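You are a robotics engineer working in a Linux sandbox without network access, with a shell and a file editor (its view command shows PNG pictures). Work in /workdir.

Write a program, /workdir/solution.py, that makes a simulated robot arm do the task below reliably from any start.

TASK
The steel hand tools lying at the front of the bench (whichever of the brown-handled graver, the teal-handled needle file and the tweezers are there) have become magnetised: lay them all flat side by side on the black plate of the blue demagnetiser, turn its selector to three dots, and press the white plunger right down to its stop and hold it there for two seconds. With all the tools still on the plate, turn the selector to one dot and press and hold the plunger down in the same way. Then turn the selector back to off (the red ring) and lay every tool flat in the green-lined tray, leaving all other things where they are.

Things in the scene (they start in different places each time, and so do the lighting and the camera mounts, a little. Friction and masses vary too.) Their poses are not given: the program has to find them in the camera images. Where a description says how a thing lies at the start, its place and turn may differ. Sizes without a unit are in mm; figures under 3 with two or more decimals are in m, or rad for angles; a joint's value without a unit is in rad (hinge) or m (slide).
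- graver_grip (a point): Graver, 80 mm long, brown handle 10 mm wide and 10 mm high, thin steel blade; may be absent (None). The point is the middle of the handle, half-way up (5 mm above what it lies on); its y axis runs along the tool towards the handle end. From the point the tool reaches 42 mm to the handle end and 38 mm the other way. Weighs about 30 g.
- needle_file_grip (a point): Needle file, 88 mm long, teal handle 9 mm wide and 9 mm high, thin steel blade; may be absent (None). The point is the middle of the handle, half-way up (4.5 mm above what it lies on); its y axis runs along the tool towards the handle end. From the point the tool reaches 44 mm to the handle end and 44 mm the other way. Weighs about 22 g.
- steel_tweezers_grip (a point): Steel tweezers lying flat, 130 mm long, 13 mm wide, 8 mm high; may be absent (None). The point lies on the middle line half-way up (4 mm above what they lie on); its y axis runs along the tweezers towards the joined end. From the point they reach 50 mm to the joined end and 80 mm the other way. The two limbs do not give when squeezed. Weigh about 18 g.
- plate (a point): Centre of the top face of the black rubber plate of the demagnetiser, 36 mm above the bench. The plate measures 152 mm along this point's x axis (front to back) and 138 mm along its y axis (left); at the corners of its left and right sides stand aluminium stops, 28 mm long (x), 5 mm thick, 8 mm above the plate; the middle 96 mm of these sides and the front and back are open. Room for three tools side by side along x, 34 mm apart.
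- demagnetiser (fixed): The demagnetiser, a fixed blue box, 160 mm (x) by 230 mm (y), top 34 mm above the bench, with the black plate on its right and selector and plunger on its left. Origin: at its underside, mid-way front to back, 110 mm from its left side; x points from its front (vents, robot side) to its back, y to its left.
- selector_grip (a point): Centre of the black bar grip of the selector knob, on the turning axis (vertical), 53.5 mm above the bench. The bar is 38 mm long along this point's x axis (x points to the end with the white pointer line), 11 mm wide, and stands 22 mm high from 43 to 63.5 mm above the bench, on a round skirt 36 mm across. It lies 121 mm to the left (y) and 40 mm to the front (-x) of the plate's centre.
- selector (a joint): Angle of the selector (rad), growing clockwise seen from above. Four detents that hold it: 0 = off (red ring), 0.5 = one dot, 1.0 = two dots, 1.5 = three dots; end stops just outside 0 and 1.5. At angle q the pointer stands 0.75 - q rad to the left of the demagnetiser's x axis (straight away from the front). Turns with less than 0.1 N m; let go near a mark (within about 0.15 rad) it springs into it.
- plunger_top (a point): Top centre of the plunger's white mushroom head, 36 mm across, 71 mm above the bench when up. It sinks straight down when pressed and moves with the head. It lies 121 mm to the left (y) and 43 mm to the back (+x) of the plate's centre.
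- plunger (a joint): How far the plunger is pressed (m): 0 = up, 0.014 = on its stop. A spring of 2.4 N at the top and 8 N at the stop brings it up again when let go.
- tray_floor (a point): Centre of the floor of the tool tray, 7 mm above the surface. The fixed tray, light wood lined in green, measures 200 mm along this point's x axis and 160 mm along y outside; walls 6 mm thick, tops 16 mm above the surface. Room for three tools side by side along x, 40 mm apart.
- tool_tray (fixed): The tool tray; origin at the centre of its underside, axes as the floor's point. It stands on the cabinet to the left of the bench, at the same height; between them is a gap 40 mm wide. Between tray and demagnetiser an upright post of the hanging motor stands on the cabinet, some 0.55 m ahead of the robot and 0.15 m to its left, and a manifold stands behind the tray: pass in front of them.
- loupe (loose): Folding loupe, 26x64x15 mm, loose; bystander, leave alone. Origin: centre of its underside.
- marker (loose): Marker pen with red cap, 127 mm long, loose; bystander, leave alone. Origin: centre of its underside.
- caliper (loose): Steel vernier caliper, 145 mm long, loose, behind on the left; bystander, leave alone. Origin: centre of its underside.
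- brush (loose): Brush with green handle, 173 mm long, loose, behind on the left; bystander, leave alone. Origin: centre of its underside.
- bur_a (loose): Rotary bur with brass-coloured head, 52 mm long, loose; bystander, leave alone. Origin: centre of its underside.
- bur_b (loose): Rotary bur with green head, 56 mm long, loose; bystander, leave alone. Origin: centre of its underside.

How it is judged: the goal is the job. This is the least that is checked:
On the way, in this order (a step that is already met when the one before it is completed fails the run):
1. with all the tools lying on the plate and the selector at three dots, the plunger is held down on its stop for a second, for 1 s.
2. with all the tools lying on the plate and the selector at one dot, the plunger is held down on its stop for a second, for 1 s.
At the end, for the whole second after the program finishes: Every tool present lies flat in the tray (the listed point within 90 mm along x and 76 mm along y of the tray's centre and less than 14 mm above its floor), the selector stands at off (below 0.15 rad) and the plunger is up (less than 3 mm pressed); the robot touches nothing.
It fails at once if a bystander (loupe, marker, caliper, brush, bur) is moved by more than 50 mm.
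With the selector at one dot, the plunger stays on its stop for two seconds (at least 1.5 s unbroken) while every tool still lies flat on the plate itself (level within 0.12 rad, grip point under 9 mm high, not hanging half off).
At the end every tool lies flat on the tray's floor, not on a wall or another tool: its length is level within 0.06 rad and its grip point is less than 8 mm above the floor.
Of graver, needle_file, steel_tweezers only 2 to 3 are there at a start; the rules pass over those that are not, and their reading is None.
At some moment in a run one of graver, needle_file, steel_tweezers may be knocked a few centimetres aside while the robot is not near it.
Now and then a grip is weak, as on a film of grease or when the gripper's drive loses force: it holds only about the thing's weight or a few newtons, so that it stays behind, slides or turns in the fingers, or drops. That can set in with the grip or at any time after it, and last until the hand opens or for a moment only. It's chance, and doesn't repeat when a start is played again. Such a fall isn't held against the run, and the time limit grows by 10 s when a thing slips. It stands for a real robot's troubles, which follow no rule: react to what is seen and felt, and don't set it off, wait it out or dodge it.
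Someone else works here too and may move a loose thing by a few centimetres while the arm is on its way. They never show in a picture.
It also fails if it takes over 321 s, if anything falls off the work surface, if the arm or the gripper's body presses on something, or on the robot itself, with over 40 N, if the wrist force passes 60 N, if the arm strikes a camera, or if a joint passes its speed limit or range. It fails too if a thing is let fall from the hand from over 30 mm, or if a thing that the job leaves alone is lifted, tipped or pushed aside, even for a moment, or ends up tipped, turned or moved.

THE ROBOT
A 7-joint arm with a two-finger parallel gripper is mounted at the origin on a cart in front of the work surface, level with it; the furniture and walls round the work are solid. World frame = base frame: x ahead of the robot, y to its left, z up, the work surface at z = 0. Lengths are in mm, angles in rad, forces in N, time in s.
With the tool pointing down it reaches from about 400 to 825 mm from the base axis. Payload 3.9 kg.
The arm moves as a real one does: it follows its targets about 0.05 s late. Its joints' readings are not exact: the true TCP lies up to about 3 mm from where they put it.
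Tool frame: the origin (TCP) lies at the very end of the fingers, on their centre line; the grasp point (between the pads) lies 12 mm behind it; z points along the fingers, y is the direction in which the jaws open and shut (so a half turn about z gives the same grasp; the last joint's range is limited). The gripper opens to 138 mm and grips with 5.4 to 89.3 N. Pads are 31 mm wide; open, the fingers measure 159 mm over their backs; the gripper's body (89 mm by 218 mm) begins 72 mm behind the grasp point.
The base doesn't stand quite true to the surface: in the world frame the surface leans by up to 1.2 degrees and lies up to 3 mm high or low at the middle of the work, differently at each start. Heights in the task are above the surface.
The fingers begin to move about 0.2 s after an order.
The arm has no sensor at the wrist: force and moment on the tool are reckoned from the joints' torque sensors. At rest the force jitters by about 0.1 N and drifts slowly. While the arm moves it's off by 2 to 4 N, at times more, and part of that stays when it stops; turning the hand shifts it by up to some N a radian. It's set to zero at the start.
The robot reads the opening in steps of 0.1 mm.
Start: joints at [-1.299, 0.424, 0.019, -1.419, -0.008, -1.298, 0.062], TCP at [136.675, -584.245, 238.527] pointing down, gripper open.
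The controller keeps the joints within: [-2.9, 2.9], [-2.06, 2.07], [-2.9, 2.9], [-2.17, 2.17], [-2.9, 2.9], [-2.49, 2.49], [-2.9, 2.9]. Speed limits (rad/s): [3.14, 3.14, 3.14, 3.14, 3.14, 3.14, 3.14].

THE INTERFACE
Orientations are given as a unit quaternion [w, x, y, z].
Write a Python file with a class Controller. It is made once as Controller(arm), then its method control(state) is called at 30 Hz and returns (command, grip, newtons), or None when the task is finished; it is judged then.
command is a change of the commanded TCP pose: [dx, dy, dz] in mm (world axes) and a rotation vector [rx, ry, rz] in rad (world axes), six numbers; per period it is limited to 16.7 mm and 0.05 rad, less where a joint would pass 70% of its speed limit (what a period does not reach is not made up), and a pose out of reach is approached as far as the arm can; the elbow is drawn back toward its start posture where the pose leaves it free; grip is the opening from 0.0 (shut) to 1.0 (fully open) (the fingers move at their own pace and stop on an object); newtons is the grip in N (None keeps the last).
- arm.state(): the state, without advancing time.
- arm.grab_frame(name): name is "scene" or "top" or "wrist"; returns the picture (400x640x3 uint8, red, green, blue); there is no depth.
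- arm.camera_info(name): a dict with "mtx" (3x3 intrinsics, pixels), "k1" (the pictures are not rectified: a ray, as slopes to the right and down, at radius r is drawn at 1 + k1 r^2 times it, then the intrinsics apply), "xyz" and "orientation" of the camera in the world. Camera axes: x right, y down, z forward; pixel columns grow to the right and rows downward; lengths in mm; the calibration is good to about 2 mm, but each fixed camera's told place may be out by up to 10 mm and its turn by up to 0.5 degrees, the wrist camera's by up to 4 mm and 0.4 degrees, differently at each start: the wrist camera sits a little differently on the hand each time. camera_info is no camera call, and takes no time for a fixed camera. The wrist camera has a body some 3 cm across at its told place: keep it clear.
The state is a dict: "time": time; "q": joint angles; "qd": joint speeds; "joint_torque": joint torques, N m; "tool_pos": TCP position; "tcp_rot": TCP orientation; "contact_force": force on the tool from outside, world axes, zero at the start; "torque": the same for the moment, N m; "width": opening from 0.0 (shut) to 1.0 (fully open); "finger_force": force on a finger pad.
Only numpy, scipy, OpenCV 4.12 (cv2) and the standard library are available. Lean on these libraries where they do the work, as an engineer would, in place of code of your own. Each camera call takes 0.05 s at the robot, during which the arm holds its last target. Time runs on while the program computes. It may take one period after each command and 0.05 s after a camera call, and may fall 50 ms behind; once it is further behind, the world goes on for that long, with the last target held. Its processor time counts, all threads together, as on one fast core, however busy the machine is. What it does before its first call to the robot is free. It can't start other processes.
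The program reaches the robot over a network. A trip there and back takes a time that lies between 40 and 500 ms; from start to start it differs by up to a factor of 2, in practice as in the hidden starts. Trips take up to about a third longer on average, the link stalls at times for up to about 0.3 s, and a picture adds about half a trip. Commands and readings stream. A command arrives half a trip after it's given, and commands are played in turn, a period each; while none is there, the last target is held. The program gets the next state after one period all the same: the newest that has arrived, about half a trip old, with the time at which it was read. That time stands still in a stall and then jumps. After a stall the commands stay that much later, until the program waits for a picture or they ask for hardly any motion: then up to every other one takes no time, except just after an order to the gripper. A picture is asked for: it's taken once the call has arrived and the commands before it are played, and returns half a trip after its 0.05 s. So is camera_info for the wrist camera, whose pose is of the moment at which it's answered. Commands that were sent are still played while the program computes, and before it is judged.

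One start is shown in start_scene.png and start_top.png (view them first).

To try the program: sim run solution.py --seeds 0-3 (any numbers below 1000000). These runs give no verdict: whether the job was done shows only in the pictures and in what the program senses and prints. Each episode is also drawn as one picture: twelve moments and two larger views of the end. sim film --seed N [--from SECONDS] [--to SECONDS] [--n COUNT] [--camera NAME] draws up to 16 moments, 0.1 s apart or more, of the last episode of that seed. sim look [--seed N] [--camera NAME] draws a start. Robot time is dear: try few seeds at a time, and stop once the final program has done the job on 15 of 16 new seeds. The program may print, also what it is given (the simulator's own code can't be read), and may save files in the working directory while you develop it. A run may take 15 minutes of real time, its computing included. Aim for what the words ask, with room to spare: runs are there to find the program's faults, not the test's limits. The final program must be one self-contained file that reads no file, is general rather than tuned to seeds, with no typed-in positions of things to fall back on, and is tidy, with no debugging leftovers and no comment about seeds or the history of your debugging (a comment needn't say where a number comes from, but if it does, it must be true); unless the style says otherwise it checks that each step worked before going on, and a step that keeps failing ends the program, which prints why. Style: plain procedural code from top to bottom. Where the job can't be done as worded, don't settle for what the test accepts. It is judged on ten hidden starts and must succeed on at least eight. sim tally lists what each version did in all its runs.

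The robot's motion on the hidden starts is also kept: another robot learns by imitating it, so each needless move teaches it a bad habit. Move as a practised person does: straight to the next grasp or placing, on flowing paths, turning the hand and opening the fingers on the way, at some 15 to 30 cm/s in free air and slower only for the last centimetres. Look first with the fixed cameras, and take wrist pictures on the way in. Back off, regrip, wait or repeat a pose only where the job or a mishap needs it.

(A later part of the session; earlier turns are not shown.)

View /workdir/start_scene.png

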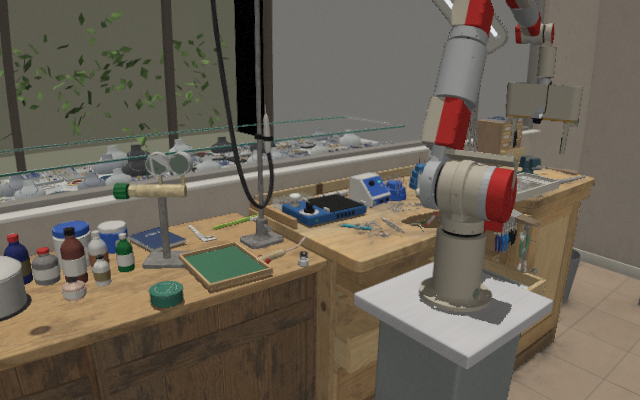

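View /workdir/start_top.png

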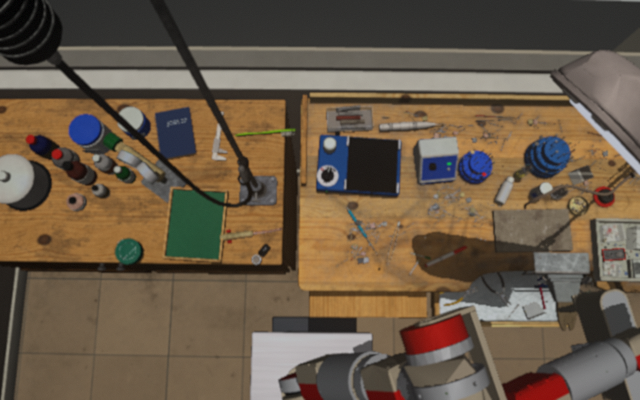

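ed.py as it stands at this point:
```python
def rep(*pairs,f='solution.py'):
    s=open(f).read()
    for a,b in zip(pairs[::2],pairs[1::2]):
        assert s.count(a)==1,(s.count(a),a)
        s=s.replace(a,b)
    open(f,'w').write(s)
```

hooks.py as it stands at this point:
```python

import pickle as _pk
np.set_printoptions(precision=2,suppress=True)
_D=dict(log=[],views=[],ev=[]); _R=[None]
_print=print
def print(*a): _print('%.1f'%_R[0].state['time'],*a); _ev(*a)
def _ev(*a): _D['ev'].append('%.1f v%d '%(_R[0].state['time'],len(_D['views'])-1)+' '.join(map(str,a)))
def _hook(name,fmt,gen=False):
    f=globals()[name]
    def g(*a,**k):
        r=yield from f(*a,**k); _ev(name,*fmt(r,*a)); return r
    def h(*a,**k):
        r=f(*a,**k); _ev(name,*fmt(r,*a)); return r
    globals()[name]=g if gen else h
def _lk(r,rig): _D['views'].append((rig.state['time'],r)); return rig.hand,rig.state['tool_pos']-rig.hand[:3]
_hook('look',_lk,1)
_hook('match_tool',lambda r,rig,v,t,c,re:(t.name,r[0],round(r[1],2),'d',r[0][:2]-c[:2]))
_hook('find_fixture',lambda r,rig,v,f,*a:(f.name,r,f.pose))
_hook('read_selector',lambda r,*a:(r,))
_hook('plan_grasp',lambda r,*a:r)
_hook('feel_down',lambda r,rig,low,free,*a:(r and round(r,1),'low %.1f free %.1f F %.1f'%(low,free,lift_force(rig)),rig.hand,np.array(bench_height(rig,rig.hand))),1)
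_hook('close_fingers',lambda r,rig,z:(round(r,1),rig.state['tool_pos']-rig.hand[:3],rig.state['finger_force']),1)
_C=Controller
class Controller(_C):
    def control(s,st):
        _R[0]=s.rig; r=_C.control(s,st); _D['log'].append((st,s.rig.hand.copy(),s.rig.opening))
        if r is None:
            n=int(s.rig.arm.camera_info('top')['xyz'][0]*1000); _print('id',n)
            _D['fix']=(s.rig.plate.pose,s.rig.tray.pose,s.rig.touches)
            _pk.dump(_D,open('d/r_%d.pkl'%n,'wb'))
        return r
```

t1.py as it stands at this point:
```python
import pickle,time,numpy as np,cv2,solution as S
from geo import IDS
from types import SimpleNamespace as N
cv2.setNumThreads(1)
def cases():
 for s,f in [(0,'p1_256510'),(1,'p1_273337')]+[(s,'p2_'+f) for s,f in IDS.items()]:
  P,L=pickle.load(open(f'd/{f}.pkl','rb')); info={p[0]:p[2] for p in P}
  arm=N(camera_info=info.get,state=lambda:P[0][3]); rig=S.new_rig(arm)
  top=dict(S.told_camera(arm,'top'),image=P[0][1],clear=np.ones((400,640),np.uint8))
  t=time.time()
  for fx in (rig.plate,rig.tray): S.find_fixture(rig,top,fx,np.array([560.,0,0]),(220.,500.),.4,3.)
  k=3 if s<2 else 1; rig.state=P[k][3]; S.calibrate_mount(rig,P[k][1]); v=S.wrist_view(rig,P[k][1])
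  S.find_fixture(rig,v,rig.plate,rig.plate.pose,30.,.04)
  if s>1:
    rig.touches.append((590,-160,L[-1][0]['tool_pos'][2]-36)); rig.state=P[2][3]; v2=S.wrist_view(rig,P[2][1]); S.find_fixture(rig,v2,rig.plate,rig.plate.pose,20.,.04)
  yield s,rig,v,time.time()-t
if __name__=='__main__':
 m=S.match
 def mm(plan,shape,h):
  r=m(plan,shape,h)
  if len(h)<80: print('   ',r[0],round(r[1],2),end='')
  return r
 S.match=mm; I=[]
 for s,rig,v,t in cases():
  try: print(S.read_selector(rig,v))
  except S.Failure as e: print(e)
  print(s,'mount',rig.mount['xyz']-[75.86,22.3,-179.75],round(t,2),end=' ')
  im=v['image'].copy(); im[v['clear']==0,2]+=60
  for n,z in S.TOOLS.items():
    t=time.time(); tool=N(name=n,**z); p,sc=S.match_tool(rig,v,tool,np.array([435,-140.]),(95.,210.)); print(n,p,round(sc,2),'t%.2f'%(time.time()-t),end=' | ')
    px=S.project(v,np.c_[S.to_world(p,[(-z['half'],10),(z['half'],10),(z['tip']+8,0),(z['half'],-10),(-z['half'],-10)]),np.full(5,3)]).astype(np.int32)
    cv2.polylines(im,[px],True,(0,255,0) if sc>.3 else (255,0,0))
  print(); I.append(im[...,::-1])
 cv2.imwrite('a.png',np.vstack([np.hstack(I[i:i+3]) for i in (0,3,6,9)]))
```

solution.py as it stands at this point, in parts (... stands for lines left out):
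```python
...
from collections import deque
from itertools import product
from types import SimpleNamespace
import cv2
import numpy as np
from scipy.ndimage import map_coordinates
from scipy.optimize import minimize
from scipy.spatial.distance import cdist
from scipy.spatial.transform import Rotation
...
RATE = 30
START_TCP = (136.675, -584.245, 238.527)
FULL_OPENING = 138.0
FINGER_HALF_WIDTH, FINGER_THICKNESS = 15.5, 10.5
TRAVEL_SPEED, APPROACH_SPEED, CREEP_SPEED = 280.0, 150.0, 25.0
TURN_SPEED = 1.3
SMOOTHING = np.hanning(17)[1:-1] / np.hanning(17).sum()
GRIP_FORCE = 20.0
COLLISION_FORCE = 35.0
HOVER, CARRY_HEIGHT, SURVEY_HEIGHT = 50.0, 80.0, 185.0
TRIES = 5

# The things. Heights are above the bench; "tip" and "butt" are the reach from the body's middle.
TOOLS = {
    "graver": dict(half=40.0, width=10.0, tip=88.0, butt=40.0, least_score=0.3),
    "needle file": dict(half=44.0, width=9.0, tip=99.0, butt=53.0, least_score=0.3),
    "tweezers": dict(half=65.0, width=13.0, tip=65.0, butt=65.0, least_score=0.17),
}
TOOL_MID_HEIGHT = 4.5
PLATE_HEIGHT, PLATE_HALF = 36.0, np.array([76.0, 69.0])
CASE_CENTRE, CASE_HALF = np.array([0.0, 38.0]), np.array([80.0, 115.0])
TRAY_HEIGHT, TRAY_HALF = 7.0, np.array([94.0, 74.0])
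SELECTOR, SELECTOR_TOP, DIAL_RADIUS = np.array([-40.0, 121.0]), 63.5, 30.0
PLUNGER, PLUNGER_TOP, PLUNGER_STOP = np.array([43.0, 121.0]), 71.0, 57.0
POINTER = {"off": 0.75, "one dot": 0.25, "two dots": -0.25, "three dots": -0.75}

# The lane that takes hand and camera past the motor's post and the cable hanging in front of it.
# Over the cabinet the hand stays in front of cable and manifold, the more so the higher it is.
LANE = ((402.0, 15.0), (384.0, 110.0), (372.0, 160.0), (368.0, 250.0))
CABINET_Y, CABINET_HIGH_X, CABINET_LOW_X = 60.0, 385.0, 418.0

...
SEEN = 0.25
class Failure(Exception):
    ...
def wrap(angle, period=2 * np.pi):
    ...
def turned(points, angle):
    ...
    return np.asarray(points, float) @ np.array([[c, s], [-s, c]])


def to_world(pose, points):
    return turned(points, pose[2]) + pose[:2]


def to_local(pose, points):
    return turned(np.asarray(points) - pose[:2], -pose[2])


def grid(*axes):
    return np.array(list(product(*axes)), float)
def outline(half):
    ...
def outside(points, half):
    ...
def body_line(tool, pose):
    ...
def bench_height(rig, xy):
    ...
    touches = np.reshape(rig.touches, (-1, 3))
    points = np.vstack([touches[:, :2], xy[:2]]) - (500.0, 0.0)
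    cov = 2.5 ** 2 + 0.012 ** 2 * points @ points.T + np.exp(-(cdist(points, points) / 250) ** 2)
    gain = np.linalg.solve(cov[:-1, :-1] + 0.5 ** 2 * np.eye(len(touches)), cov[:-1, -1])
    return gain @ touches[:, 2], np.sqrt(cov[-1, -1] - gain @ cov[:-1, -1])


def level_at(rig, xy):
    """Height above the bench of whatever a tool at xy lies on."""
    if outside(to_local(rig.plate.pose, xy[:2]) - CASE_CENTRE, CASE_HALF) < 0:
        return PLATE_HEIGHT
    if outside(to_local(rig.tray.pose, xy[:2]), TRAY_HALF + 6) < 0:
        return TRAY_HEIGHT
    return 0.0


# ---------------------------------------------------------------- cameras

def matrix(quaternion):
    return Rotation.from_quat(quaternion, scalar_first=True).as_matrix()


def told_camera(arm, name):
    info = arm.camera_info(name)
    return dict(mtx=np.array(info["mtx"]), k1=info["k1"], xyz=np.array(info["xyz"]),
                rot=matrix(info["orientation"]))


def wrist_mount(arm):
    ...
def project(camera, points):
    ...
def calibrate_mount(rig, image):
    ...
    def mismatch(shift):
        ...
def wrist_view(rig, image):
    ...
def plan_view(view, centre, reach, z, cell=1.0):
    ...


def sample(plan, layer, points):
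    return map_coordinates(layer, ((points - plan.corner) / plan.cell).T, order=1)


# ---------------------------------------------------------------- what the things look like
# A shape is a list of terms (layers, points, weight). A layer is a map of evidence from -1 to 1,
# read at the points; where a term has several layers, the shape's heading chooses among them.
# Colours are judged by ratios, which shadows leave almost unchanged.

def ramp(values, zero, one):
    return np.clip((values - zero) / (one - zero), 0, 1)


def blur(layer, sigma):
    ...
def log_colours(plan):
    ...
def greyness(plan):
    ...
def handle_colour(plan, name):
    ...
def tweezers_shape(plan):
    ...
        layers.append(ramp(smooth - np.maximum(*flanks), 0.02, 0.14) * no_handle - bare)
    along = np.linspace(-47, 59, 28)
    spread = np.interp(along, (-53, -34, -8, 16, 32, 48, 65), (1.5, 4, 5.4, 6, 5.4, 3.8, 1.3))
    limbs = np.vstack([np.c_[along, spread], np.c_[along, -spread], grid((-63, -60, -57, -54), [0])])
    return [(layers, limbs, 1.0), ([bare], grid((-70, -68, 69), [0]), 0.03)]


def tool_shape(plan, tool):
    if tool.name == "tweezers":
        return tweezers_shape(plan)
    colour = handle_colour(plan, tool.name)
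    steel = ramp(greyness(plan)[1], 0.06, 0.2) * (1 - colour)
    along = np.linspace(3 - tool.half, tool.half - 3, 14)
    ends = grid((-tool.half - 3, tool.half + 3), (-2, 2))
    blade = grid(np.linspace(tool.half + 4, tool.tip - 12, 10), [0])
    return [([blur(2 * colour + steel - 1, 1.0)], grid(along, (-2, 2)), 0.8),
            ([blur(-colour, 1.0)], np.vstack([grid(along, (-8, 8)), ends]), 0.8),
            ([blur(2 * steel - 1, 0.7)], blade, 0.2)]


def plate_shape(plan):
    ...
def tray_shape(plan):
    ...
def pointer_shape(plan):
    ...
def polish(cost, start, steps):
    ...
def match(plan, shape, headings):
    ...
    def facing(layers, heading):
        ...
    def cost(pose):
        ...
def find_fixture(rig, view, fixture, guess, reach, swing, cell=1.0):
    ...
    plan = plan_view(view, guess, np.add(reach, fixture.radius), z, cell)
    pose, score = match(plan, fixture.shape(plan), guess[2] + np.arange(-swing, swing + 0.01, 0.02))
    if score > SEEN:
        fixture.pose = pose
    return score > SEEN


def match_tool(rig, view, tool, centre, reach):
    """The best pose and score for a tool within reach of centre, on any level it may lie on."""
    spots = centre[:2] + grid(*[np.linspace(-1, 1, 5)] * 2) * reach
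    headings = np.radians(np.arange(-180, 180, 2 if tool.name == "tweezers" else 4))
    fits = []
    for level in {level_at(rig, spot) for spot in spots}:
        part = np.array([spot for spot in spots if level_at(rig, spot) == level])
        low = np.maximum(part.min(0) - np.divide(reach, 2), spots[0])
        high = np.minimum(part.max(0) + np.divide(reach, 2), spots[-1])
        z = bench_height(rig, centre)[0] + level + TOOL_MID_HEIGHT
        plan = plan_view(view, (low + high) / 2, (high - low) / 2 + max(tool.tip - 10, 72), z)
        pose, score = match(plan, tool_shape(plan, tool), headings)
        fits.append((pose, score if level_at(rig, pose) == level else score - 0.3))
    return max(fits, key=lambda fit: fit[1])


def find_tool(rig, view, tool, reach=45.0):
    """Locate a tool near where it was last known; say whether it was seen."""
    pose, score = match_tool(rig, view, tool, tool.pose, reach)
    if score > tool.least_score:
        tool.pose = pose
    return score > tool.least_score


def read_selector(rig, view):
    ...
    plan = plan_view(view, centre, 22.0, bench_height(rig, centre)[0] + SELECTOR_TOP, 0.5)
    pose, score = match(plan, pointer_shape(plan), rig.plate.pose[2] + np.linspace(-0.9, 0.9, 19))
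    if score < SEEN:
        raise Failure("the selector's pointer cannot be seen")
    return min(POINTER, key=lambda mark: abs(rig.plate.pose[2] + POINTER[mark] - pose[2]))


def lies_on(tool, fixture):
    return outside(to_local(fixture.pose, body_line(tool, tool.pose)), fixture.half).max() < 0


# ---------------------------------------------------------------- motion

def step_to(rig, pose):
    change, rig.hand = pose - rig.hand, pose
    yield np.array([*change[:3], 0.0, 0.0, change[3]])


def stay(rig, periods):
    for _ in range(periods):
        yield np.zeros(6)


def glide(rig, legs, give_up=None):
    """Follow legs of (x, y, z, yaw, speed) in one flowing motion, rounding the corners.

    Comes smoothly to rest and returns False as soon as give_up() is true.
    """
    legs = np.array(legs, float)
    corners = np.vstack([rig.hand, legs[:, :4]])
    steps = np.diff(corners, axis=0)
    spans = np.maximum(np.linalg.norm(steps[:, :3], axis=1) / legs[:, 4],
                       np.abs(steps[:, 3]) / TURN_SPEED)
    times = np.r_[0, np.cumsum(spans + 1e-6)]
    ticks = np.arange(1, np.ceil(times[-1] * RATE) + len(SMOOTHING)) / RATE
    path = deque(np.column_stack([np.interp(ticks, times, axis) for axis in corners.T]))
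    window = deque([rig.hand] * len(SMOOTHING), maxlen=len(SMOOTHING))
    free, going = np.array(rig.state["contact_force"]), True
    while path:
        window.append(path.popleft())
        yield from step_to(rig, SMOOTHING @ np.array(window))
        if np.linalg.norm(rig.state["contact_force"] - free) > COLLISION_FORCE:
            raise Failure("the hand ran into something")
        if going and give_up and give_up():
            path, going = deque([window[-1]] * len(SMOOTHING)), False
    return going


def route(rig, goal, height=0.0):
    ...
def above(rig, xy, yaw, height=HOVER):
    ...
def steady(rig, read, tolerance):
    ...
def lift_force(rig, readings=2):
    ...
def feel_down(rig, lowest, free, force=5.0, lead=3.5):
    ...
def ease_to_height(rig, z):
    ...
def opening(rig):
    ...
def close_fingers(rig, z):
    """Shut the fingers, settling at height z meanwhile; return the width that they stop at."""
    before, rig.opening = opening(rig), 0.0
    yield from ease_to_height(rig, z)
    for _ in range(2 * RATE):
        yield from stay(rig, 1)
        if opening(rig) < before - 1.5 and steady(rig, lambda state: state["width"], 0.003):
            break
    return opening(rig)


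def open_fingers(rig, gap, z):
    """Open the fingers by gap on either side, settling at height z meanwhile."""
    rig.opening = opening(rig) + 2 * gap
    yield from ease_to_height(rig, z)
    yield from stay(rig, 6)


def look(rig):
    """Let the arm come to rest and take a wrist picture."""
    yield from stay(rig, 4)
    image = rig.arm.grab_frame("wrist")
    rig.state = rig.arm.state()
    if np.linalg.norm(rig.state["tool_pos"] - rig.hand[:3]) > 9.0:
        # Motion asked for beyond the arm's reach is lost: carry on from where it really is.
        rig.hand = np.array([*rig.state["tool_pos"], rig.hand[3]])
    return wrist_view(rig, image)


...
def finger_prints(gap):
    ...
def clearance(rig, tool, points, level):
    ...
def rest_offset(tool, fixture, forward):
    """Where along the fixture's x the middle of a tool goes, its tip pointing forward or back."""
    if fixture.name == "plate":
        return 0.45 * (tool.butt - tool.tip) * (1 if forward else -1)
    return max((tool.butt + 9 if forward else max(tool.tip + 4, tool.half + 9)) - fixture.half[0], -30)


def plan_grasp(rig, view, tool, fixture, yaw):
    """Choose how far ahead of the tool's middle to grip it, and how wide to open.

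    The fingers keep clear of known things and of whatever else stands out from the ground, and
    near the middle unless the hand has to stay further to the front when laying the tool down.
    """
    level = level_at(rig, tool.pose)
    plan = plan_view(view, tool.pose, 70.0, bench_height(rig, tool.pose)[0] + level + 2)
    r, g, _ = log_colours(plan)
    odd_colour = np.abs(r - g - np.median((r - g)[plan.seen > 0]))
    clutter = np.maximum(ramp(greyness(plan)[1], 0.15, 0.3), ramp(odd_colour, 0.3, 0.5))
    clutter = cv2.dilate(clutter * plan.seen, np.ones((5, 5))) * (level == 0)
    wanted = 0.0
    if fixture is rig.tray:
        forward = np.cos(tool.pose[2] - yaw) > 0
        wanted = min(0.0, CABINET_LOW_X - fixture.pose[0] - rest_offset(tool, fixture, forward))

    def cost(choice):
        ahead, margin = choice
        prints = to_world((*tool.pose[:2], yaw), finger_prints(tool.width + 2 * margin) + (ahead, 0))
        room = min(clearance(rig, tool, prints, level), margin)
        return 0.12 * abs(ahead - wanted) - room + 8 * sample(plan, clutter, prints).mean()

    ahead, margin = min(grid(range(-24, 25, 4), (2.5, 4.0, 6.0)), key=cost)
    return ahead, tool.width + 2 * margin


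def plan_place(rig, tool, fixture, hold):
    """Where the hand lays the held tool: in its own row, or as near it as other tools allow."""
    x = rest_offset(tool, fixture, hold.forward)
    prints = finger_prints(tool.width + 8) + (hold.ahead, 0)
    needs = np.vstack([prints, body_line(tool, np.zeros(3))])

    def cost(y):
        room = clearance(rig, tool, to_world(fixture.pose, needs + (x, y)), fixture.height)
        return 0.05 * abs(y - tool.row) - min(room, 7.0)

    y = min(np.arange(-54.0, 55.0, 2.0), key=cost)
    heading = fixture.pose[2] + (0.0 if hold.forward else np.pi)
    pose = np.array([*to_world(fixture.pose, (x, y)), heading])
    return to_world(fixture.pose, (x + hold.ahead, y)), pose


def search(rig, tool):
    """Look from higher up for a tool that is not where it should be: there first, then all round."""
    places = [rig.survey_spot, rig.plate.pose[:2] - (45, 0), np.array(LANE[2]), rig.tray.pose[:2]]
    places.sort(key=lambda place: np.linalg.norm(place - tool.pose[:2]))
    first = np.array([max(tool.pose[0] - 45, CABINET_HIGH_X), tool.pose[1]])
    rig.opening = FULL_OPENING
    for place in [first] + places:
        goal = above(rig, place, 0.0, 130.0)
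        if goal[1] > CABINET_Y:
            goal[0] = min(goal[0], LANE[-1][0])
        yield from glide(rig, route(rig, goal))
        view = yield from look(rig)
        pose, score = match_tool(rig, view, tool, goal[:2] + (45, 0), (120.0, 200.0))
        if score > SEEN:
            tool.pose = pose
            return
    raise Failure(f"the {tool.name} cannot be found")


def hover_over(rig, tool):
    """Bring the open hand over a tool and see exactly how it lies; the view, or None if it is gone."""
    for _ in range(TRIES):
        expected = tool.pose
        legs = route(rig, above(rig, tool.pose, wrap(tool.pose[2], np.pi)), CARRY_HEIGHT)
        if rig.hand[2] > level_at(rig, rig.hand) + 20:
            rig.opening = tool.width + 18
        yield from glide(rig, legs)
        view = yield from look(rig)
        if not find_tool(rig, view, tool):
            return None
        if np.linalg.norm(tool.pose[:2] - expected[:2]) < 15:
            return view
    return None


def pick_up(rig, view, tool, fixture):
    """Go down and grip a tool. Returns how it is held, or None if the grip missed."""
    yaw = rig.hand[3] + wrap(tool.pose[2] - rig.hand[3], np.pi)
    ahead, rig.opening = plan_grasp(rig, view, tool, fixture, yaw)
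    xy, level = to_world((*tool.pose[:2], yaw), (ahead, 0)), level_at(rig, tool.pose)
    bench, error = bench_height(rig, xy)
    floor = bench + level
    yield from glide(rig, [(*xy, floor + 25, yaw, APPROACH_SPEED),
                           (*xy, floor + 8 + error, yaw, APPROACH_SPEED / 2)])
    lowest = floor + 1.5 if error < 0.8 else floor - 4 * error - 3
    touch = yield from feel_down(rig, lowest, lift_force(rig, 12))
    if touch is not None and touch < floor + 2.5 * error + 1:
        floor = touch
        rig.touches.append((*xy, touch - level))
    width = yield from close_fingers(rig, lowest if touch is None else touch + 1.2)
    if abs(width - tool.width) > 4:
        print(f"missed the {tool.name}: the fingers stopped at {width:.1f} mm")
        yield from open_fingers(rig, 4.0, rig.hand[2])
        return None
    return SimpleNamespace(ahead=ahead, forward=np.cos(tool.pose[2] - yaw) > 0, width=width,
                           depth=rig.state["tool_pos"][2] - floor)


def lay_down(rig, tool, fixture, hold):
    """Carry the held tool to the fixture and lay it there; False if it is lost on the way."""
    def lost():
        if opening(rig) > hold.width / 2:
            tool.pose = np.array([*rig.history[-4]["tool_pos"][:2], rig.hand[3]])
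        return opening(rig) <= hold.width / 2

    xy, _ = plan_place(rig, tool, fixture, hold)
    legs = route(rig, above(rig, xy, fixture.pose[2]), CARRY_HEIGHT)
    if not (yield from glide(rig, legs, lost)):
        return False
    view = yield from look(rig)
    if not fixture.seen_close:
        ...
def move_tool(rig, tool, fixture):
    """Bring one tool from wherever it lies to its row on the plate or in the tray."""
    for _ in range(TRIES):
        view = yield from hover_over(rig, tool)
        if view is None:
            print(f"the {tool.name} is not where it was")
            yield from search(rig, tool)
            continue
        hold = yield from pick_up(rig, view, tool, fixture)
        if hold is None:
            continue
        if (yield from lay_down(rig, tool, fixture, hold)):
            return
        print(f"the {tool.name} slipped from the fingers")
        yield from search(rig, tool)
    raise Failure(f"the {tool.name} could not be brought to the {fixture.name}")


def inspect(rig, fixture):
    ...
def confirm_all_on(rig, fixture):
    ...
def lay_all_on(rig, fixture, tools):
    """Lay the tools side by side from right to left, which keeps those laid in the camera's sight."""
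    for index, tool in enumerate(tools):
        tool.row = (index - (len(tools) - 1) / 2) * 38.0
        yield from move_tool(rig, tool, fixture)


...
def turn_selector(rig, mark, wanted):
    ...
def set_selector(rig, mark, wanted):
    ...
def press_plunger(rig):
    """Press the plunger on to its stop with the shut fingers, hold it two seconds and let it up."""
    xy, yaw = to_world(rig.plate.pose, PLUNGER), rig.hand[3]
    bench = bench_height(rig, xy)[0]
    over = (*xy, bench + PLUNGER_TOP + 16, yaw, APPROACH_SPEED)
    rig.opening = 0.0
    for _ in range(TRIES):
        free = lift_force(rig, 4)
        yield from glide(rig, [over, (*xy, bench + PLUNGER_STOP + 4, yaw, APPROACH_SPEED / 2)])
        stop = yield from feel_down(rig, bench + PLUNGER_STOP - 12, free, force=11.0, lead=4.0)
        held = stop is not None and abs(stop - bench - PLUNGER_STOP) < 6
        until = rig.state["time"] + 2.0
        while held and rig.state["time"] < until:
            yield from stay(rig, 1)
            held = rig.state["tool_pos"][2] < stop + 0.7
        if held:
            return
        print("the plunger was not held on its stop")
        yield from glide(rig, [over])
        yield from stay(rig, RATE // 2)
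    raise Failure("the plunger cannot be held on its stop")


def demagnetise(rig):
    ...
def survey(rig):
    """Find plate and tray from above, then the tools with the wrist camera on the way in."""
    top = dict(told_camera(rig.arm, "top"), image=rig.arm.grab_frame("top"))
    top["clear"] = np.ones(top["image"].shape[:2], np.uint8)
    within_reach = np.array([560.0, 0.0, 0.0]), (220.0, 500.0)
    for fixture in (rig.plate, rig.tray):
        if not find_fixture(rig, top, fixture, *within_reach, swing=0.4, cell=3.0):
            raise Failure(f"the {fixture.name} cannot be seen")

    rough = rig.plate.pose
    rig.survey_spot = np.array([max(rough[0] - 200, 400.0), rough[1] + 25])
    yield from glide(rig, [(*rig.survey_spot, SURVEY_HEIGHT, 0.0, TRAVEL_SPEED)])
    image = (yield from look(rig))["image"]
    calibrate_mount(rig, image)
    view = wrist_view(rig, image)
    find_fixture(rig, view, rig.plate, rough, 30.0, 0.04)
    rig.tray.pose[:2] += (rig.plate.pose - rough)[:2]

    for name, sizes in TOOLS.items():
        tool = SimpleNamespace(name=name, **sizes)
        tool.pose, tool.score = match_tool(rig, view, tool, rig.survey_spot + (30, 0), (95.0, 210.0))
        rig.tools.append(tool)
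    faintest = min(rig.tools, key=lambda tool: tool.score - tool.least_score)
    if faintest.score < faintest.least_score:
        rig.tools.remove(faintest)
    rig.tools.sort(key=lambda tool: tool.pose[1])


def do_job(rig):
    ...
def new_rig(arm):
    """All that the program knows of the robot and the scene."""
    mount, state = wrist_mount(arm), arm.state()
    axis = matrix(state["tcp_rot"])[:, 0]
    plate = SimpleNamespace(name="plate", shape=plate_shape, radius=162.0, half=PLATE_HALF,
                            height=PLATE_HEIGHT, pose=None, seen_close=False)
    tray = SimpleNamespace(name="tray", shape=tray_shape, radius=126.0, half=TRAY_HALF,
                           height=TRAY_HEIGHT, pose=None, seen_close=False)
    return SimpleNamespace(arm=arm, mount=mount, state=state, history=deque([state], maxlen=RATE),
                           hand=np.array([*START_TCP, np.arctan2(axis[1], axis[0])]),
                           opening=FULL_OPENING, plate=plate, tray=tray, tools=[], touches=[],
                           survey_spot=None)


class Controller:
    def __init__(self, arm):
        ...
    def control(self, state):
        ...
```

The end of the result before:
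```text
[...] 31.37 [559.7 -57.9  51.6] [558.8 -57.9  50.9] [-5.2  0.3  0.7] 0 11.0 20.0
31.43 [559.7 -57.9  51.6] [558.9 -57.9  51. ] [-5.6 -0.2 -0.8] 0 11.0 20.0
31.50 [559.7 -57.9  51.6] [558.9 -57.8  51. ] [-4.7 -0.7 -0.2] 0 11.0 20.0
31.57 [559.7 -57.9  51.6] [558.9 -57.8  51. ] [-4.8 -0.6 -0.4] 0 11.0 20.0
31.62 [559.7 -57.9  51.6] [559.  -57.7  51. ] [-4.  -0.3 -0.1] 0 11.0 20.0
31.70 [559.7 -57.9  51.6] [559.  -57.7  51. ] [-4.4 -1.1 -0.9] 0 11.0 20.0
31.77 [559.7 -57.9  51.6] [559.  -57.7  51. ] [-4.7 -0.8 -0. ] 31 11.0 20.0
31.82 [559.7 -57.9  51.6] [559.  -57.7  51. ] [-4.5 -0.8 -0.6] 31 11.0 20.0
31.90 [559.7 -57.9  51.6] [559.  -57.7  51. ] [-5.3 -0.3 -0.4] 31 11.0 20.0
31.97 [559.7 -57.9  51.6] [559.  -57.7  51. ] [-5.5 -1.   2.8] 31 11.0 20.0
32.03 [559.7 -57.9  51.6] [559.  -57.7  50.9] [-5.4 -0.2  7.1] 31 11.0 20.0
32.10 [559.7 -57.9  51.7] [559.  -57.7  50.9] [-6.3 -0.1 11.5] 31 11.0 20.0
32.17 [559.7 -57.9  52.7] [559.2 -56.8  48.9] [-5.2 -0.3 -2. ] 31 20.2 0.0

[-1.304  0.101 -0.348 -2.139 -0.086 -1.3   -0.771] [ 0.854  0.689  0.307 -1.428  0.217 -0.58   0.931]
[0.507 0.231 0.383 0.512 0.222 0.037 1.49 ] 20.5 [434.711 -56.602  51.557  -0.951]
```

```bash
cd /workdir; cat >> ed.py <<'E'
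def fn(name,new,f='solution.py'):
    s=open(f).read(); a=s.index('def %s('%name); b=s.index('\n\n\n',a)
    open(f,'w').write(s[:a]+new.strip('\n')+s[b:] if new else s[:a]+s[b+3:])
E
python3 - <<'E'
from ed import rep,fn
rep('50.0, 80.0, 185.0','50.0, 82.0, 185.0\nHOVER_OPENING = 38.0',
'''def tool_shape(plan, tool):
    if tool.name == "tweezers":
        return tweezers_shape(plan)
''','''def rolled_tweezers_shape(plan):
    """Tweezers that have rolled on to one limb show as a single grey strip."""
    steel = ramp(greyness(plan)[1], 0.1, 0.25) * (1 - handle_colour(plan, "needle file"))
    along = np.linspace(-62, 50, 20)
    around = np.vstack([grid(along, (-7, 7)), grid([-69], (-2, 0, 2)), grid((50, 55, 60), (-5, 5))])
    return [([blur(3 * steel - 2, 1.0)], grid(along, [0]), 0.4), ([blur(-2 * steel, 1.0)], around, 0.4)]


def handled_tool_shape(plan, tool):
    """A coloured handle of the right size with a steel blade at one end."""
''',
"A layer is a map of evidence from -1 to 1,\n# read at the points; where","A layer is a map of evidence, 1 at best,\n# read at the points; where",
'''def level_at(rig, xy):''','''def off_case(rig, points):
    """How far points lie outside the demagnetiser's case."""
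    return outside(to_local(rig.plate.pose, points) - CASE_CENTRE, CASE_HALF)


def level_at(rig, xy):''',
"outside(to_local(rig.plate.pose, xy[:2]) - CASE_CENTRE, CASE_HALF) < 0","off_case(rig, xy[:2]) < 0")
fn('match_tool','''
def match_tool(rig, view, tool, guess, reach, swing=np.pi):
    """The best pose and score for a tool near a guessed pose, on any level that it may lie on."""
    spots = guess[:2] + grid(*[np.linspace(-1, 1, 9)] * 2) * reach
    levels = np.array([level_at(rig, spot) for spot in spots])
    headings = guess[2] + np.arange(-swing, swing, 0.035 if tool.name == "tweezers" else 0.07)
    fits = []
    for level in set(levels):
        low, high = spots[levels == level].min(0), spots[levels == level].max(0)
        z = bench_height(rig, (low + high) / 2)[0] + level + TOOL_MID_HEIGHT
        plan = plan_view(view, (low + high) / 2, (high - low) / 2 + tool.tip + 15, z)
        shapes = ([tweezers_shape(plan), rolled_tweezers_shape(plan)] if tool.name == "tweezers"
                  else [handled_tool_shape(plan, tool)])
        for shape in shapes:
            pose, score = match(plan, shape, headings)
            behind_case = to_local(rig.plate.pose, pose[:2])[0] > CASE_HALF[0] + 35
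            plausible = level_at(rig, pose) == level and not behind_case
            fits.append((pose, score if plausible else score - 0.35))
            if score > 0.5:
                break
    return max(fits, key=lambda fit: fit[1])
''')
fn('find_tool','''
def find_tool(rig, view, tool):
    """Locate a tool where it was last known or, failing that, round about; say whether it was seen."""
    pose, score = match_tool(rig, view, tool, tool.pose, 0.0, 0.2)
    if score < 0.6 or np.linalg.norm(pose[:2] - tool.pose[:2]) > 10:
        pose, score = match_tool(rig, view, tool, tool.pose, 95.0)
    if score > tool.least_score:
        tool.pose = pose
    return score > tool.least_score
''')
fn('lies_on','''
def lies_on(tool, fixture):
    return outside(to_local(fixture.pose, body_line(tool, tool.pose)), fixture.half).max() < 0


def rides_on_another(rig, tool):
    """Whether a tool overlaps one that was there before it."""
    return any(cdist(body_line(tool, tool.pose), body_line(other, other.pose)).min() < 3.0
               for other in rig.tools if other.moved_at < tool.moved_at)
''')
fn('route','''
def route(rig, goal):
    """Legs to the hand pose goal: up, across by way of the lane, and more gently in at the end."""
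    start, legs = rig.hand.copy(), []
    far = np.linalg.norm(goal[:2] - start[:2]) > 70
    clear = CARRY_HEIGHT if far else level_at(rig, start) + 35
    if start[2] < clear:
        if start[1] > CABINET_Y:
            legs.append((*start[:2], max(start[2], 32.0), start[3], TRAVEL_SPEED))
            start[[0, 2]] = min(start[0], CABINET_HIGH_X), max(start[2], 55.0)
        else:
            start[2] = clear
        legs.append((*start, TRAVEL_SPEED))
    if far:
        lane = [spot for spot in LANE if min(start[1], goal[1]) < spot[1] < max(start[1], goal[1])]
        spots = [start[:2], *(lane if start[1] < goal[1] else lane[::-1])]
        height = max(CARRY_HEIGHT, goal[2])
        legs += [(*spot, height, 0.0, TRAVEL_SPEED) for spot in spots[1:]]
        last = np.array([*spots[-1], height, 0.0 if lane else start[3]])
        near = goal + (last - goal) * 30 / max(np.linalg.norm((last - goal)[:2]), 30)
        legs.append((*near[:2], max(height - 8, goal[2]), near[3], TRAVEL_SPEED))
    return legs + [(*goal, APPROACH_SPEED)]
''')
fn('steady','''
def steady(rig, key, tolerance):
    """Whether a reading has kept within tolerance over the last tenth of a second."""
    return np.ptp([state[key] for state in list(rig.history)[-4:]], axis=0).max() < tolerance
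''')
fn('feel_down','''
def feel_down(rig, lowest, touched, lead):
    """Creep down until touched() and return that height; None if lowest is reached without.

    The target never gets further than lead below the last height read, which bounds the force
    however late the readings come.
    """
    top, arrived = rig.hand[2], 0
    for _ in range(8 * RATE):
        z = rig.state["tool_pos"][2]
        if touched():
            return z
        arrived += z < lowest + 1.5
        if arrived > 1:
            break
        target = max(rig.hand[2] - CREEP_SPEED / RATE, min(z, top) - lead, lowest)
        yield from step_to(rig, np.array([*rig.hand[:2], min(target, rig.hand[2]), rig.hand[3]]))
    return None
''')
rep('steady(rig, lambda state: state["width"], 0.003)','steady(rig, "width", 0.003)',
'''def look(rig):
    """Let the arm come to rest and take a wrist picture."""
    yield from stay(rig, 4)
''','''def look(rig, exact=True):
    """Take a wrist picture; for an exact one, only once the arm has stopped swaying."""
    yield from stay(rig, 3)
    for _ in range(RATE if exact else 0):
        if steady(rig, "tool_pos", 1.2):
            break
        yield from stay(rig, 1)
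''','if np.linalg.norm(rig.state["tool_pos"] - rig.hand[:3]) > 9.0:','if exact and np.linalg.norm(rig.state["tool_pos"] - rig.hand[:3]) > 12.0:')
fn('clearance','''
def clearance(rig, taken, points, level):
    """The least distance from points on a level to tools not taken and to walls, stops and knobs."""
    gaps = [cdist(points, body_line(tool, tool.pose)).min() - tool.width / 2 for tool in rig.tools
            if tool.name not in taken and level_at(rig, tool.pose) == level]
    on_case, in_tray = to_local(rig.plate.pose, points), to_local(rig.tray.pose, points)
    gaps.append(np.abs(outside(in_tray, TRAY_HALF + 3)).min() - 3)
    if level == PLATE_HEIGHT:
        gaps.append(outside(np.abs(on_case) - PLATE_HALF - (-14, 2.5), (14, 2.5)).min())
        gaps.append(cdist(on_case, [SELECTOR, PLUNGER]).min() - 20)
    else:
        gaps.append(off_case(rig, points).min())
    return min(gaps)
''')
fn('plan_grasp','''
def plan_grasp(rig, view, tool, fixture):
    """Choose where along a tool to grip it and how wide to open.

    The fingers keep clear of known things and of whatever else stands out from the bench, and
    near the middle unless the hand has to stay further to the front when laying the tool down.
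    A neighbour that leaves no room for a finger anywhere is taken along in the same grip.
    """
    level = level_at(rig, tool.pose)
    frame = np.array([*tool.pose[:2], rig.hand[3] + wrap(tool.pose[2] - rig.hand[3], np.pi)])
    plan = plan_view(view, frame, 90.0, bench_height(rig, frame)[0] + level + 2)
    r, g, _ = log_colours(plan)
    odd_colour = np.abs(r - g - np.median((r - g)[plan.seen > 0]))
    clutter = np.maximum(ramp(greyness(plan)[1], 0.15, 0.3), ramp(odd_colour, 0.3, 0.5))
    clutter = cv2.dilate(clutter * plan.seen, np.ones((5, 5))) * (level == 0)
    wanted = 0.0
    if fixture is rig.tray:
        forward = np.cos(tool.pose[2] - frame[2]) > 0
        wanted = np.clip(CABINET_LOW_X - fixture.pose[0] - rest_offset(tool, fixture, forward), -24, 0)

    choices = []
    for tools in [[tool]] + [[tool, other] for other in rig.tools if other is not tool]:
        names, width = [each.name for each in tools], sum(each.width for each in tools)
        beside = to_local(frame, body_line(tools[-1], tools[-1].pose))
        for ahead in 4.0 * np.arange(1 - tool.half // 4, tool.half // 4):
            across = beside[np.abs(beside[:, 0] - ahead) < FINGER_HALF_WIDTH, 1]
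            if len(across) < 5 or np.abs(across).max() > 32:
                continue
            left = max(tool.width, 2 * across.max() + tools[-1].width) / 2
            right = min(-tool.width, 2 * across.min() - tools[-1].width) / 2
            pose = np.array([*to_world(frame, (ahead, (left + right) / 2)), frame[2]])
            for margin in (1.5, 2.5, 4.0, 6.0, 8.0):
                gap = left - right + 2 * margin
                prints = to_world(pose, finger_prints(gap))
                room = min(clearance(rig, names, prints, level), margin)
                cost = (0.1 * abs(ahead - wanted) + np.interp(room, (-20, 1.4, 1.5, 4, 8), (60, 20, 9, 2, 0))
                        + 12 * sample(plan, clutter, prints).mean() + 11 * (len(tools) - 1))
                choices.append(SimpleNamespace(cost=cost, pose=pose, gap=gap, tools=tools, width=width))
    return min(choices, key=lambda grasp: grasp.cost)
''')
fn('plan_place','''
def plan_place(rig, grasp, fixture):
    """The hand's plane pose for laying down what it holds, and the room left beside the fingers.

    That is in the tool's own row, or as near to it as the tools already there allow.
    """
    tool, seat = grasp.tools[0], grasp.seats[0]
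    names = [each.name for each in grasp.tools]
    wanted = np.array([rest_offset(tool, fixture, np.cos(seat[2]) > 0) - seat[0], tool.row])
    bodies = np.vstack([body_line(each, at) + (0, side * each.width / 2)
                        for each, at in zip(grasp.tools, grasp.seats) for side in (-1, 1)])
    needs = np.vstack([finger_prints(grasp.width), bodies])

    def room(spot):
        return min(clearance(rig, names, to_world(fixture.pose, to_world(spot, needs)), fixture.height),
                   3 - outside(to_world(spot, bodies), fixture.half).max(), 8.0)

    spot = np.array([*wanted, 0.0])
    if room(spot) < 7.5:
        spots = grid(wanted[0] + np.array([-24, -12, 0, 12]), range(-57, 58, 3), (-0.2, 0, 0.2))
        spot = min(spots, key=lambda other: np.abs(other - (*wanted, 0)) @ (0.1, 0.04, 10) - room(other))
    return compose(fixture.pose, spot), room(spot)
''')
rep('def to_local(','''def compose(pose, relative):
    return np.array([*to_world(pose, relative[:2]), pose[2] + relative[2]])


def to_local(''',
"np.array([*to_world(frame, (ahead, (left + right) / 2)), frame[2]])","compose(frame, (ahead, (left + right) / 2, 0.0))",
"goal[:2] + (45, 0), (120.0, 200.0))\n        if score > SEEN:","np.array([goal[0] + 45, goal[1], 0]), (100, 180))\n        if score > tool.least_score:",
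'''        tool = SimpleNamespace(name=name, **sizes)
        tool.pose, tool.score = match_tool(rig, view, tool, rig.survey_spot + (30, 0), (95.0, 210.0))''',
'''        tool = SimpleNamespace(name=name, moved_at=0.0, row=0.0, **sizes)
        tool.pose, tool.score = match_tool(rig, view, tool, bench_front, (70, 180))''',
'''    for name, sizes in TOOLS''','''    bench_front = np.array([rig.plate.pose[0] - 175, rig.survey_spot[1], 0.0])
    for name, sizes in TOOLS''')
fn('hover_over','''
def hover_over(rig, tool):
    """Bring the open hand over a tool and see exactly how it lies; the view, or None if it is gone."""
    def open_once_clear():
        if rig.hand[2] > level_at(rig, rig.hand) + 25:
            rig.opening = HOVER_OPENING

    for _ in range(TRIES):
        yield from glide(rig, route(rig, above(rig, tool.pose, wrap(tool.pose[2], np.pi))), open_once_clear)
        expected = tool.pose
        view = yield from look(rig)
        if not find_tool(rig, view, tool):
            return None
        if np.linalg.norm(tool.pose[:2] - expected[:2]) < 35:
            return view
    return None
''')
fn('pick_up','''
def pick_up(rig, grasp):
    """Go down and close the fingers; say whether they hold what they should.

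    Where the height of the ground is not yet known well, the fingertips feel for it first.
    """
    xy, yaw, level = grasp.pose[:2], grasp.pose[2], level_at(rig, grasp.tools[0].pose)
    bench, error = bench_height(rig, xy)
    floor, rig.opening = bench + level, grasp.gap
    yield from glide(rig, [(*xy, floor + 36, yaw, APPROACH_SPEED), (*xy, floor + 20, yaw, APPROACH_SPEED),
                           (*xy, floor + 6.5 + error / 2, yaw, APPROACH_SPEED / 2)])
    lowest, lead = (floor + TIP_CLEARANCE, 4.0) if error < 1.0 else (floor - 4 * error - 3, 2.2)
    touch = yield from feel_down(rig, lowest, lambda: rig.state["finger_force"] > 0.4, lead)
    if touch is not None:
        if touch < floor + 2.5 * error + 1:
            floor = touch
            rig.touches.append((*xy, touch - level))
        yield from ease_to_height(rig, touch + TIP_CLEARANCE + 1)
    width = yield from close_fingers(rig, lowest if touch is None else touch + TIP_CLEARANCE)
    if not -6 < width - grasp.width < 4:
        print(f"missed the {grasp.tools[0].name}: the fingers stopped at {width:.1f} mm")
        yield from open_fingers(rig, 3.0, rig.hand[2])
        return False
    grasp.width, grasp.depth, grasp.seats = width, rig.state["tool_pos"][2] - floor, []
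    for tool in grasp.tools:
        along, across = to_local(grasp.pose, tool.pose[:2])
        flip = 0.0 if np.cos(tool.pose[2] - yaw) > 0 else np.pi
        grasp.seats.append(np.array([along, np.sign(across) * max(width - tool.width, 0) / 2, flip]))
        tool.moved_at = rig.state["time"]
    return True
''')
rep('HOVER_OPENING = 38.0','HOVER_OPENING, TIP_CLEARANCE, ROW_SPACING = 38.0, 2.0, 38.0','/ 2) * 38.0\n        yield from move_tool(rig, tool, fixture)','/ 2) * ROW_SPACING\n        if not lies_on(tool, fixture):\n            yield from move_tool(rig, tool, fixture)')
fn('lay_down','''
def lay_down(rig, grasp, fixture):
    """Carry what is held to the fixture and lay it there; False if it is lost on the way."""
    def lost():
        if opening(rig) < 3.0:
            return True
        for tool, seat in zip(grasp.tools, grasp.seats):
            tool.pose = compose((*rig.state["tool_pos"][:2], hand_yaw(rig.state)), seat)
        return False

    def touched():
        return lift_force(rig) - free > 5.0 and steady(rig, "tool_pos", 0.6)

    spot, _ = plan_place(rig, grasp, fixture)
    if not (yield from glide(rig, route(rig, above(rig, spot, spot[2])), lost)):
        return False
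    view = yield from look(rig, exact=not fixture.seen_close)
    if not fixture.seen_close:
        fixture.seen_close = find_fixture(rig, view, fixture, fixture.pose, 20.0, 0.04)
    for other in rig.tools:
        if other.moved_at < grasp.tools[0].moved_at and lies_on(other, fixture):
            find_tool(rig, view, other)
    (*xy, yaw), room = plan_place(rig, grasp, fixture)
    bench, error = bench_height(rig, xy)
    rest = bench + fixture.height + grasp.depth
    legs = [(*xy, rest + 22, yaw, APPROACH_SPEED), (*xy, rest + 2 + 1.5 * error, yaw, APPROACH_SPEED / 2)]
    if lost() or not (yield from glide(rig, legs, lost)):
        return False
    free = lift_force(rig, 12)
    touch = yield from feel_down(rig, rest - 4 * error - 10, touched, 3.2)
    if touch is None:
        raise Failure(f"the {fixture.name} was not felt under the {grasp.tools[0].name}")
    if lost():
        return False
    if abs(touch - rest) < 2.5 * error + 1:
        rig.touches.append((*xy, bench + touch - rest))
    yield from open_fingers(rig, np.clip(room - 2, 1.5, 5.0), touch + 1.0)
    return True
''')
rep('''        hold = yield from pick_up(rig, view, tool, fixture)
        if hold is None:
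            continue
        if (yield from lay_down(rig, tool, fixture, hold)):
            return
        print(f"the {tool.name} slipped from the fingers")
        yield from search(rig, tool)
''','''        grasp = plan_grasp(rig, view, tool, fixture)
        if not (yield from pick_up(rig, grasp)):
            continue
        if (yield from lay_down(rig, grasp, fixture)):
            return
        print(f"the {tool.name} slipped from the fingers")
''',
'''    view = yield from look(rig)
    return view, [tool for tool in rig.tools
                  if not (find_tool(rig, view, tool) and lies_on(tool, fixture))]''',
'''    view = yield from look(rig)
    seen = [find_tool(rig, view, tool) for tool in rig.tools]
    return view, [tool for tool, found in zip(rig.tools, seen)
                  if not found or not lies_on(tool, fixture) or rides_on_another(rig, tool)]''',
'''        free = lift_force(rig, 4)
''','',
'''PLUNGER_STOP + 4, yaw''','''PLUNGER_STOP + 1, yaw''',
'''bench + PLUNGER_STOP - 12, free, force=11.0, lead=4.0)''','''bench + PLUNGER_STOP - 12, on_stop, 4.0)''',
'''hold it two seconds and let it up."""
''','''hold it there for two seconds."""
    def on_stop():
        return 2 * rig.state["finger_force"] > PLUNGER_SPRING + 3 and steady(rig, "tool_pos", 0.5)

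''','shut fingers, hold','shut fingers and hold',
'POINTER = {','PLUNGER_SPRING = 8.0\nPOINTER = {',
'''    axis = matrix(state["tcp_rot"])[:, 0]
''','','np.arctan2(axis[1], axis[0])','hand_yaw(state)',
'def told_camera(','''def hand_yaw(state):
    axis = matrix(state["tcp_rot"])[:, 0]
    return np.arctan2(axis[1], axis[0])


def told_camera(''',
'def glide(rig, legs, give_up=None)','def glide(rig, legs, watch=None)',
'Comes smoothly to rest and returns False as soon as give_up() is true.','watch() is called every period; once it is true the hand comes to rest and False is returned.',
'give_up and give_up()','watch and watch()')
rep("lambda r,rig,v,t,c,re:","lambda r,rig,v,t,c,*a:","_hook('plan_grasp',lambda r,*a:r)","_hook('plan_grasp',lambda r,*a:(to_local(r.pose,r.tools[0].pose[:2]),r.gap,len(r.tools),round(r.cost,1)))\n_hook('plan_place',lambda r,*a:r)",
"lambda r,rig,low,free,*a:(r and round(r,1),'low %.1f free %.1f F %.1f'%(low,free,","lambda r,rig,low,*a:(r and round(r,1),'low %.1f ff %.1f F %.1f'%(low,rig.state['finger_force'],",f='hooks.py')
rep("np.array([435,-140.]),(95.,210.)","np.array([425,-140.,0]),(70,180)","if len(h)<80: print('   ',r[0],round(r[1],2),end='')","if shape[0][2]==.4: print('rolled',round(r[1],2),end=' ')",f='t1.py')
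E
python3 t1.py | grep mount; python3 - <<'E'
import pickle,solution as S,numpy as np
D=pickle.load(open('d/r_255351.pkl','rb'))
for i,c,z in [(17,(430,330),15),(18,(430,330),15),(19,(430,330),15),(21,(430,330),15),(16,(430,330),15),(22,(400,-250),5),(1,(400,-250),5),(3,(400,-250),5),(7,(600,-170),40)]:
  p=S.plan_view(D['views'][i][1],c,200.,z); print(i,S.match(p,S.rolled_tweezers_shape(p),np.arange(-3.14,3.14,.035)))
from t1 import cases
for s,rig,v,t in cases():
  p=S.plan_view(v,(400,-250),200.,3); print(s,S.match(p,S.rolled_tweezers_shape(p),np.arange(-3.14,3.14,.035)))
E
```

```text
0 mount [2.53 0.38 1.58] 0.29 graver [ 347.87 -310.83    1.51] 0.12 t0.40 | needle file [477.09 -92.04  -1.69] 0.92 t0.14 | tweezers [ 411.3  -171.65   -3.15] 0.72 t0.19 | 
1 mount [2.4  4.29 0.68] 0.27 graver [460.2  -86.08  -1.76] 0.75 t0.12 | needle file [ 326.08 -172.44    0.95] 0.07 t0.15 | tweezers [ 402.07 -213.38    2.75] 0.86 t0.21 | 
2 mount [ 3.3   0.85 -0.73] 0.28 graver [329.    53.     1.83] 0.0 t0.12 | needle file [ 479.31 -113.2     2.08] 0.94 t0.14 | tweezers [ 397.11 -154.11    1.58] 0.76 t0.25 | 
3 mount [0.07 1.55 1.9 ] 0.32 graver [424.16 -64.79  -2.82] 0.83 t0.13 | needle file [ 330.78 -305.01    1.07] 0.09 t0.12 | tweezers [ 381.93 -164.42    2.08] 0.68 t0.19 | 
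4 mount [-0.55  1.39 -3.25] 0.21 graver [ 431.91 -149.96    1.54] 0.65 t0.09 | needle file [411.93 -76.9    0.67] 0.82 t0.10 | tweezers [ 344.57 -235.58   -2.49] 0.66 t0.15 | 
5 mount [-2.73  0.43 -1.74] 0.24 graver [ 437.43 -181.27   -0.31] 0.74 t0.12 | needle file [ 335.36 -291.93   -1.34] 0.05 t0.12 | tweezers [ 396.02 -223.51   -0.14] 0.91 t0.18 | 
6 mount [0.65 0.26 3.11] 0.25 graver [433.4  -54.71   2.19] 0.81 t0.12 | needle file [ 420.75 -116.5    -0.34] 0.76 t0.12 | tweezers [ 407.47 -181.03   -3.07] 0.84 t0.18 | 
7 mount [0.72 2.43 0.87] 0.25 graver [441.2  -84.36   1.33] 0.8 t0.11 | needle file [ 369.48 -275.56    2.36] 0.59 t0.12 | tweezers [ 394.03 -169.25    2.56] 0.62 t0.18 | 
8 mount [1.25 2.79 0.65] 0.25 graver [436.81 -29.4   -0.4 ] 0.87 t0.12 | needle file [ 433.   -218.29    2.64] 0.92 t0.12 | rolled 0.0 tweezers [ 400.01 -119.99   -3.09] 0.33 t0.29 | 
9 mount [ 0.3  -0.27  0.86] 0.26 graver [ 390.42 -120.54   -2.68] 0.69 t0.12 | needle file [ 479.53 -263.96    1.58] 0.82 t0.12 | rolled -0.01 tweezers [ 344.19 -300.04    1.08] -0.01 t0.30 | 
10 mount [ 2.9   4.04 -1.7 ] 0.25 graver [ 410.86 -105.7     2.06] 0.74 t0.11 | needle file [ 378.33 -280.54    2.04] 0.75 t0.12 | tweezers [ 480.22 -171.91    1.5 ] 0.76 t0.14 | 
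11 mount [ 3.56  0.11 -1.88] 0.19 graver [ 395.31 -216.26   -0.67] 0.95 t0.09 | needle file [419.05 -52.25  -1.24] 0.94 t0.09 | rolled 0.13 tweezers [ 351.39 -324.32    1.92] 0.13 t0.22 | 
17 (array([427.07723324, 366.97863104,  -3.09194692]), np.float64(0.3754737079143524))
18 (array([428.86793489, 365.99587292,  -3.09264149]), np.float64(0.35786548256874084))
19 (array([429.09697151, 367.71463519,  -3.08859615]), np.float64(0.36625736951828003))
21 (array([531.46405175, 451.12140707,   1.0392059 ]), np.float64(0.02860952913761139))
16 (array([386.51613385, 377.71091391,   2.91897413]), np.float64(0.10612192749977112))
22 (array([ 345.03397751, -299.82918124,    1.82630518]), np.float64(0.10115466266870499))
1 (array([ 351.65470249, -300.8371706 ,   -2.02759576]), np.float64(0.10820215940475464))
3 (array([ 3.12704543e+02, -2.38768735e+02, -2.57674828e-01]), np.float64(0.11617229878902435))
7 (array([502.55571623, -80.99953848,  -2.40109753]), np.float64(0.0699700340628624))
0 (array([ 344.51, -285.82,   -1.74]), np.float64(0.06273648142814636))
1 (array([ 270.  , -380.  ,    3.06]), np.float64(0.0))
2 (array([ 309.89, -270.75,   -2.06]), np.float64(0.12290677428245544))
3 (array([ 355.35, -264.96,    1.17]), np.float64(0.06470618396997452))
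4 (array([ 345.  , -274.36,   -0.33]), np.float64(0.08008359372615814))
5 (array([ 352.1 , -348.08,    1.55]), np.float64(0.044039614498615265))
6 (array([ 343.58, -300.48,    1.85]), np.float64(0.117616668343544))
7 (array([ 317.81, -302.97,   -1.89]), np.float64(0.008803258650004864))
8 (array([ 337.27, -263.25,    1.13]), np.float64(0.12104548513889313))
9 (array([ 314.17, -314.95,    1.78]), np.float64(0.07366254180669785))
10 (array([ 293.22, -347.06,    1.6 ]), np.float64(0.13949890434741974))
11 (array([ 351.41, -324.24,    1.92]), np.float64(0.12495510280132294))
```

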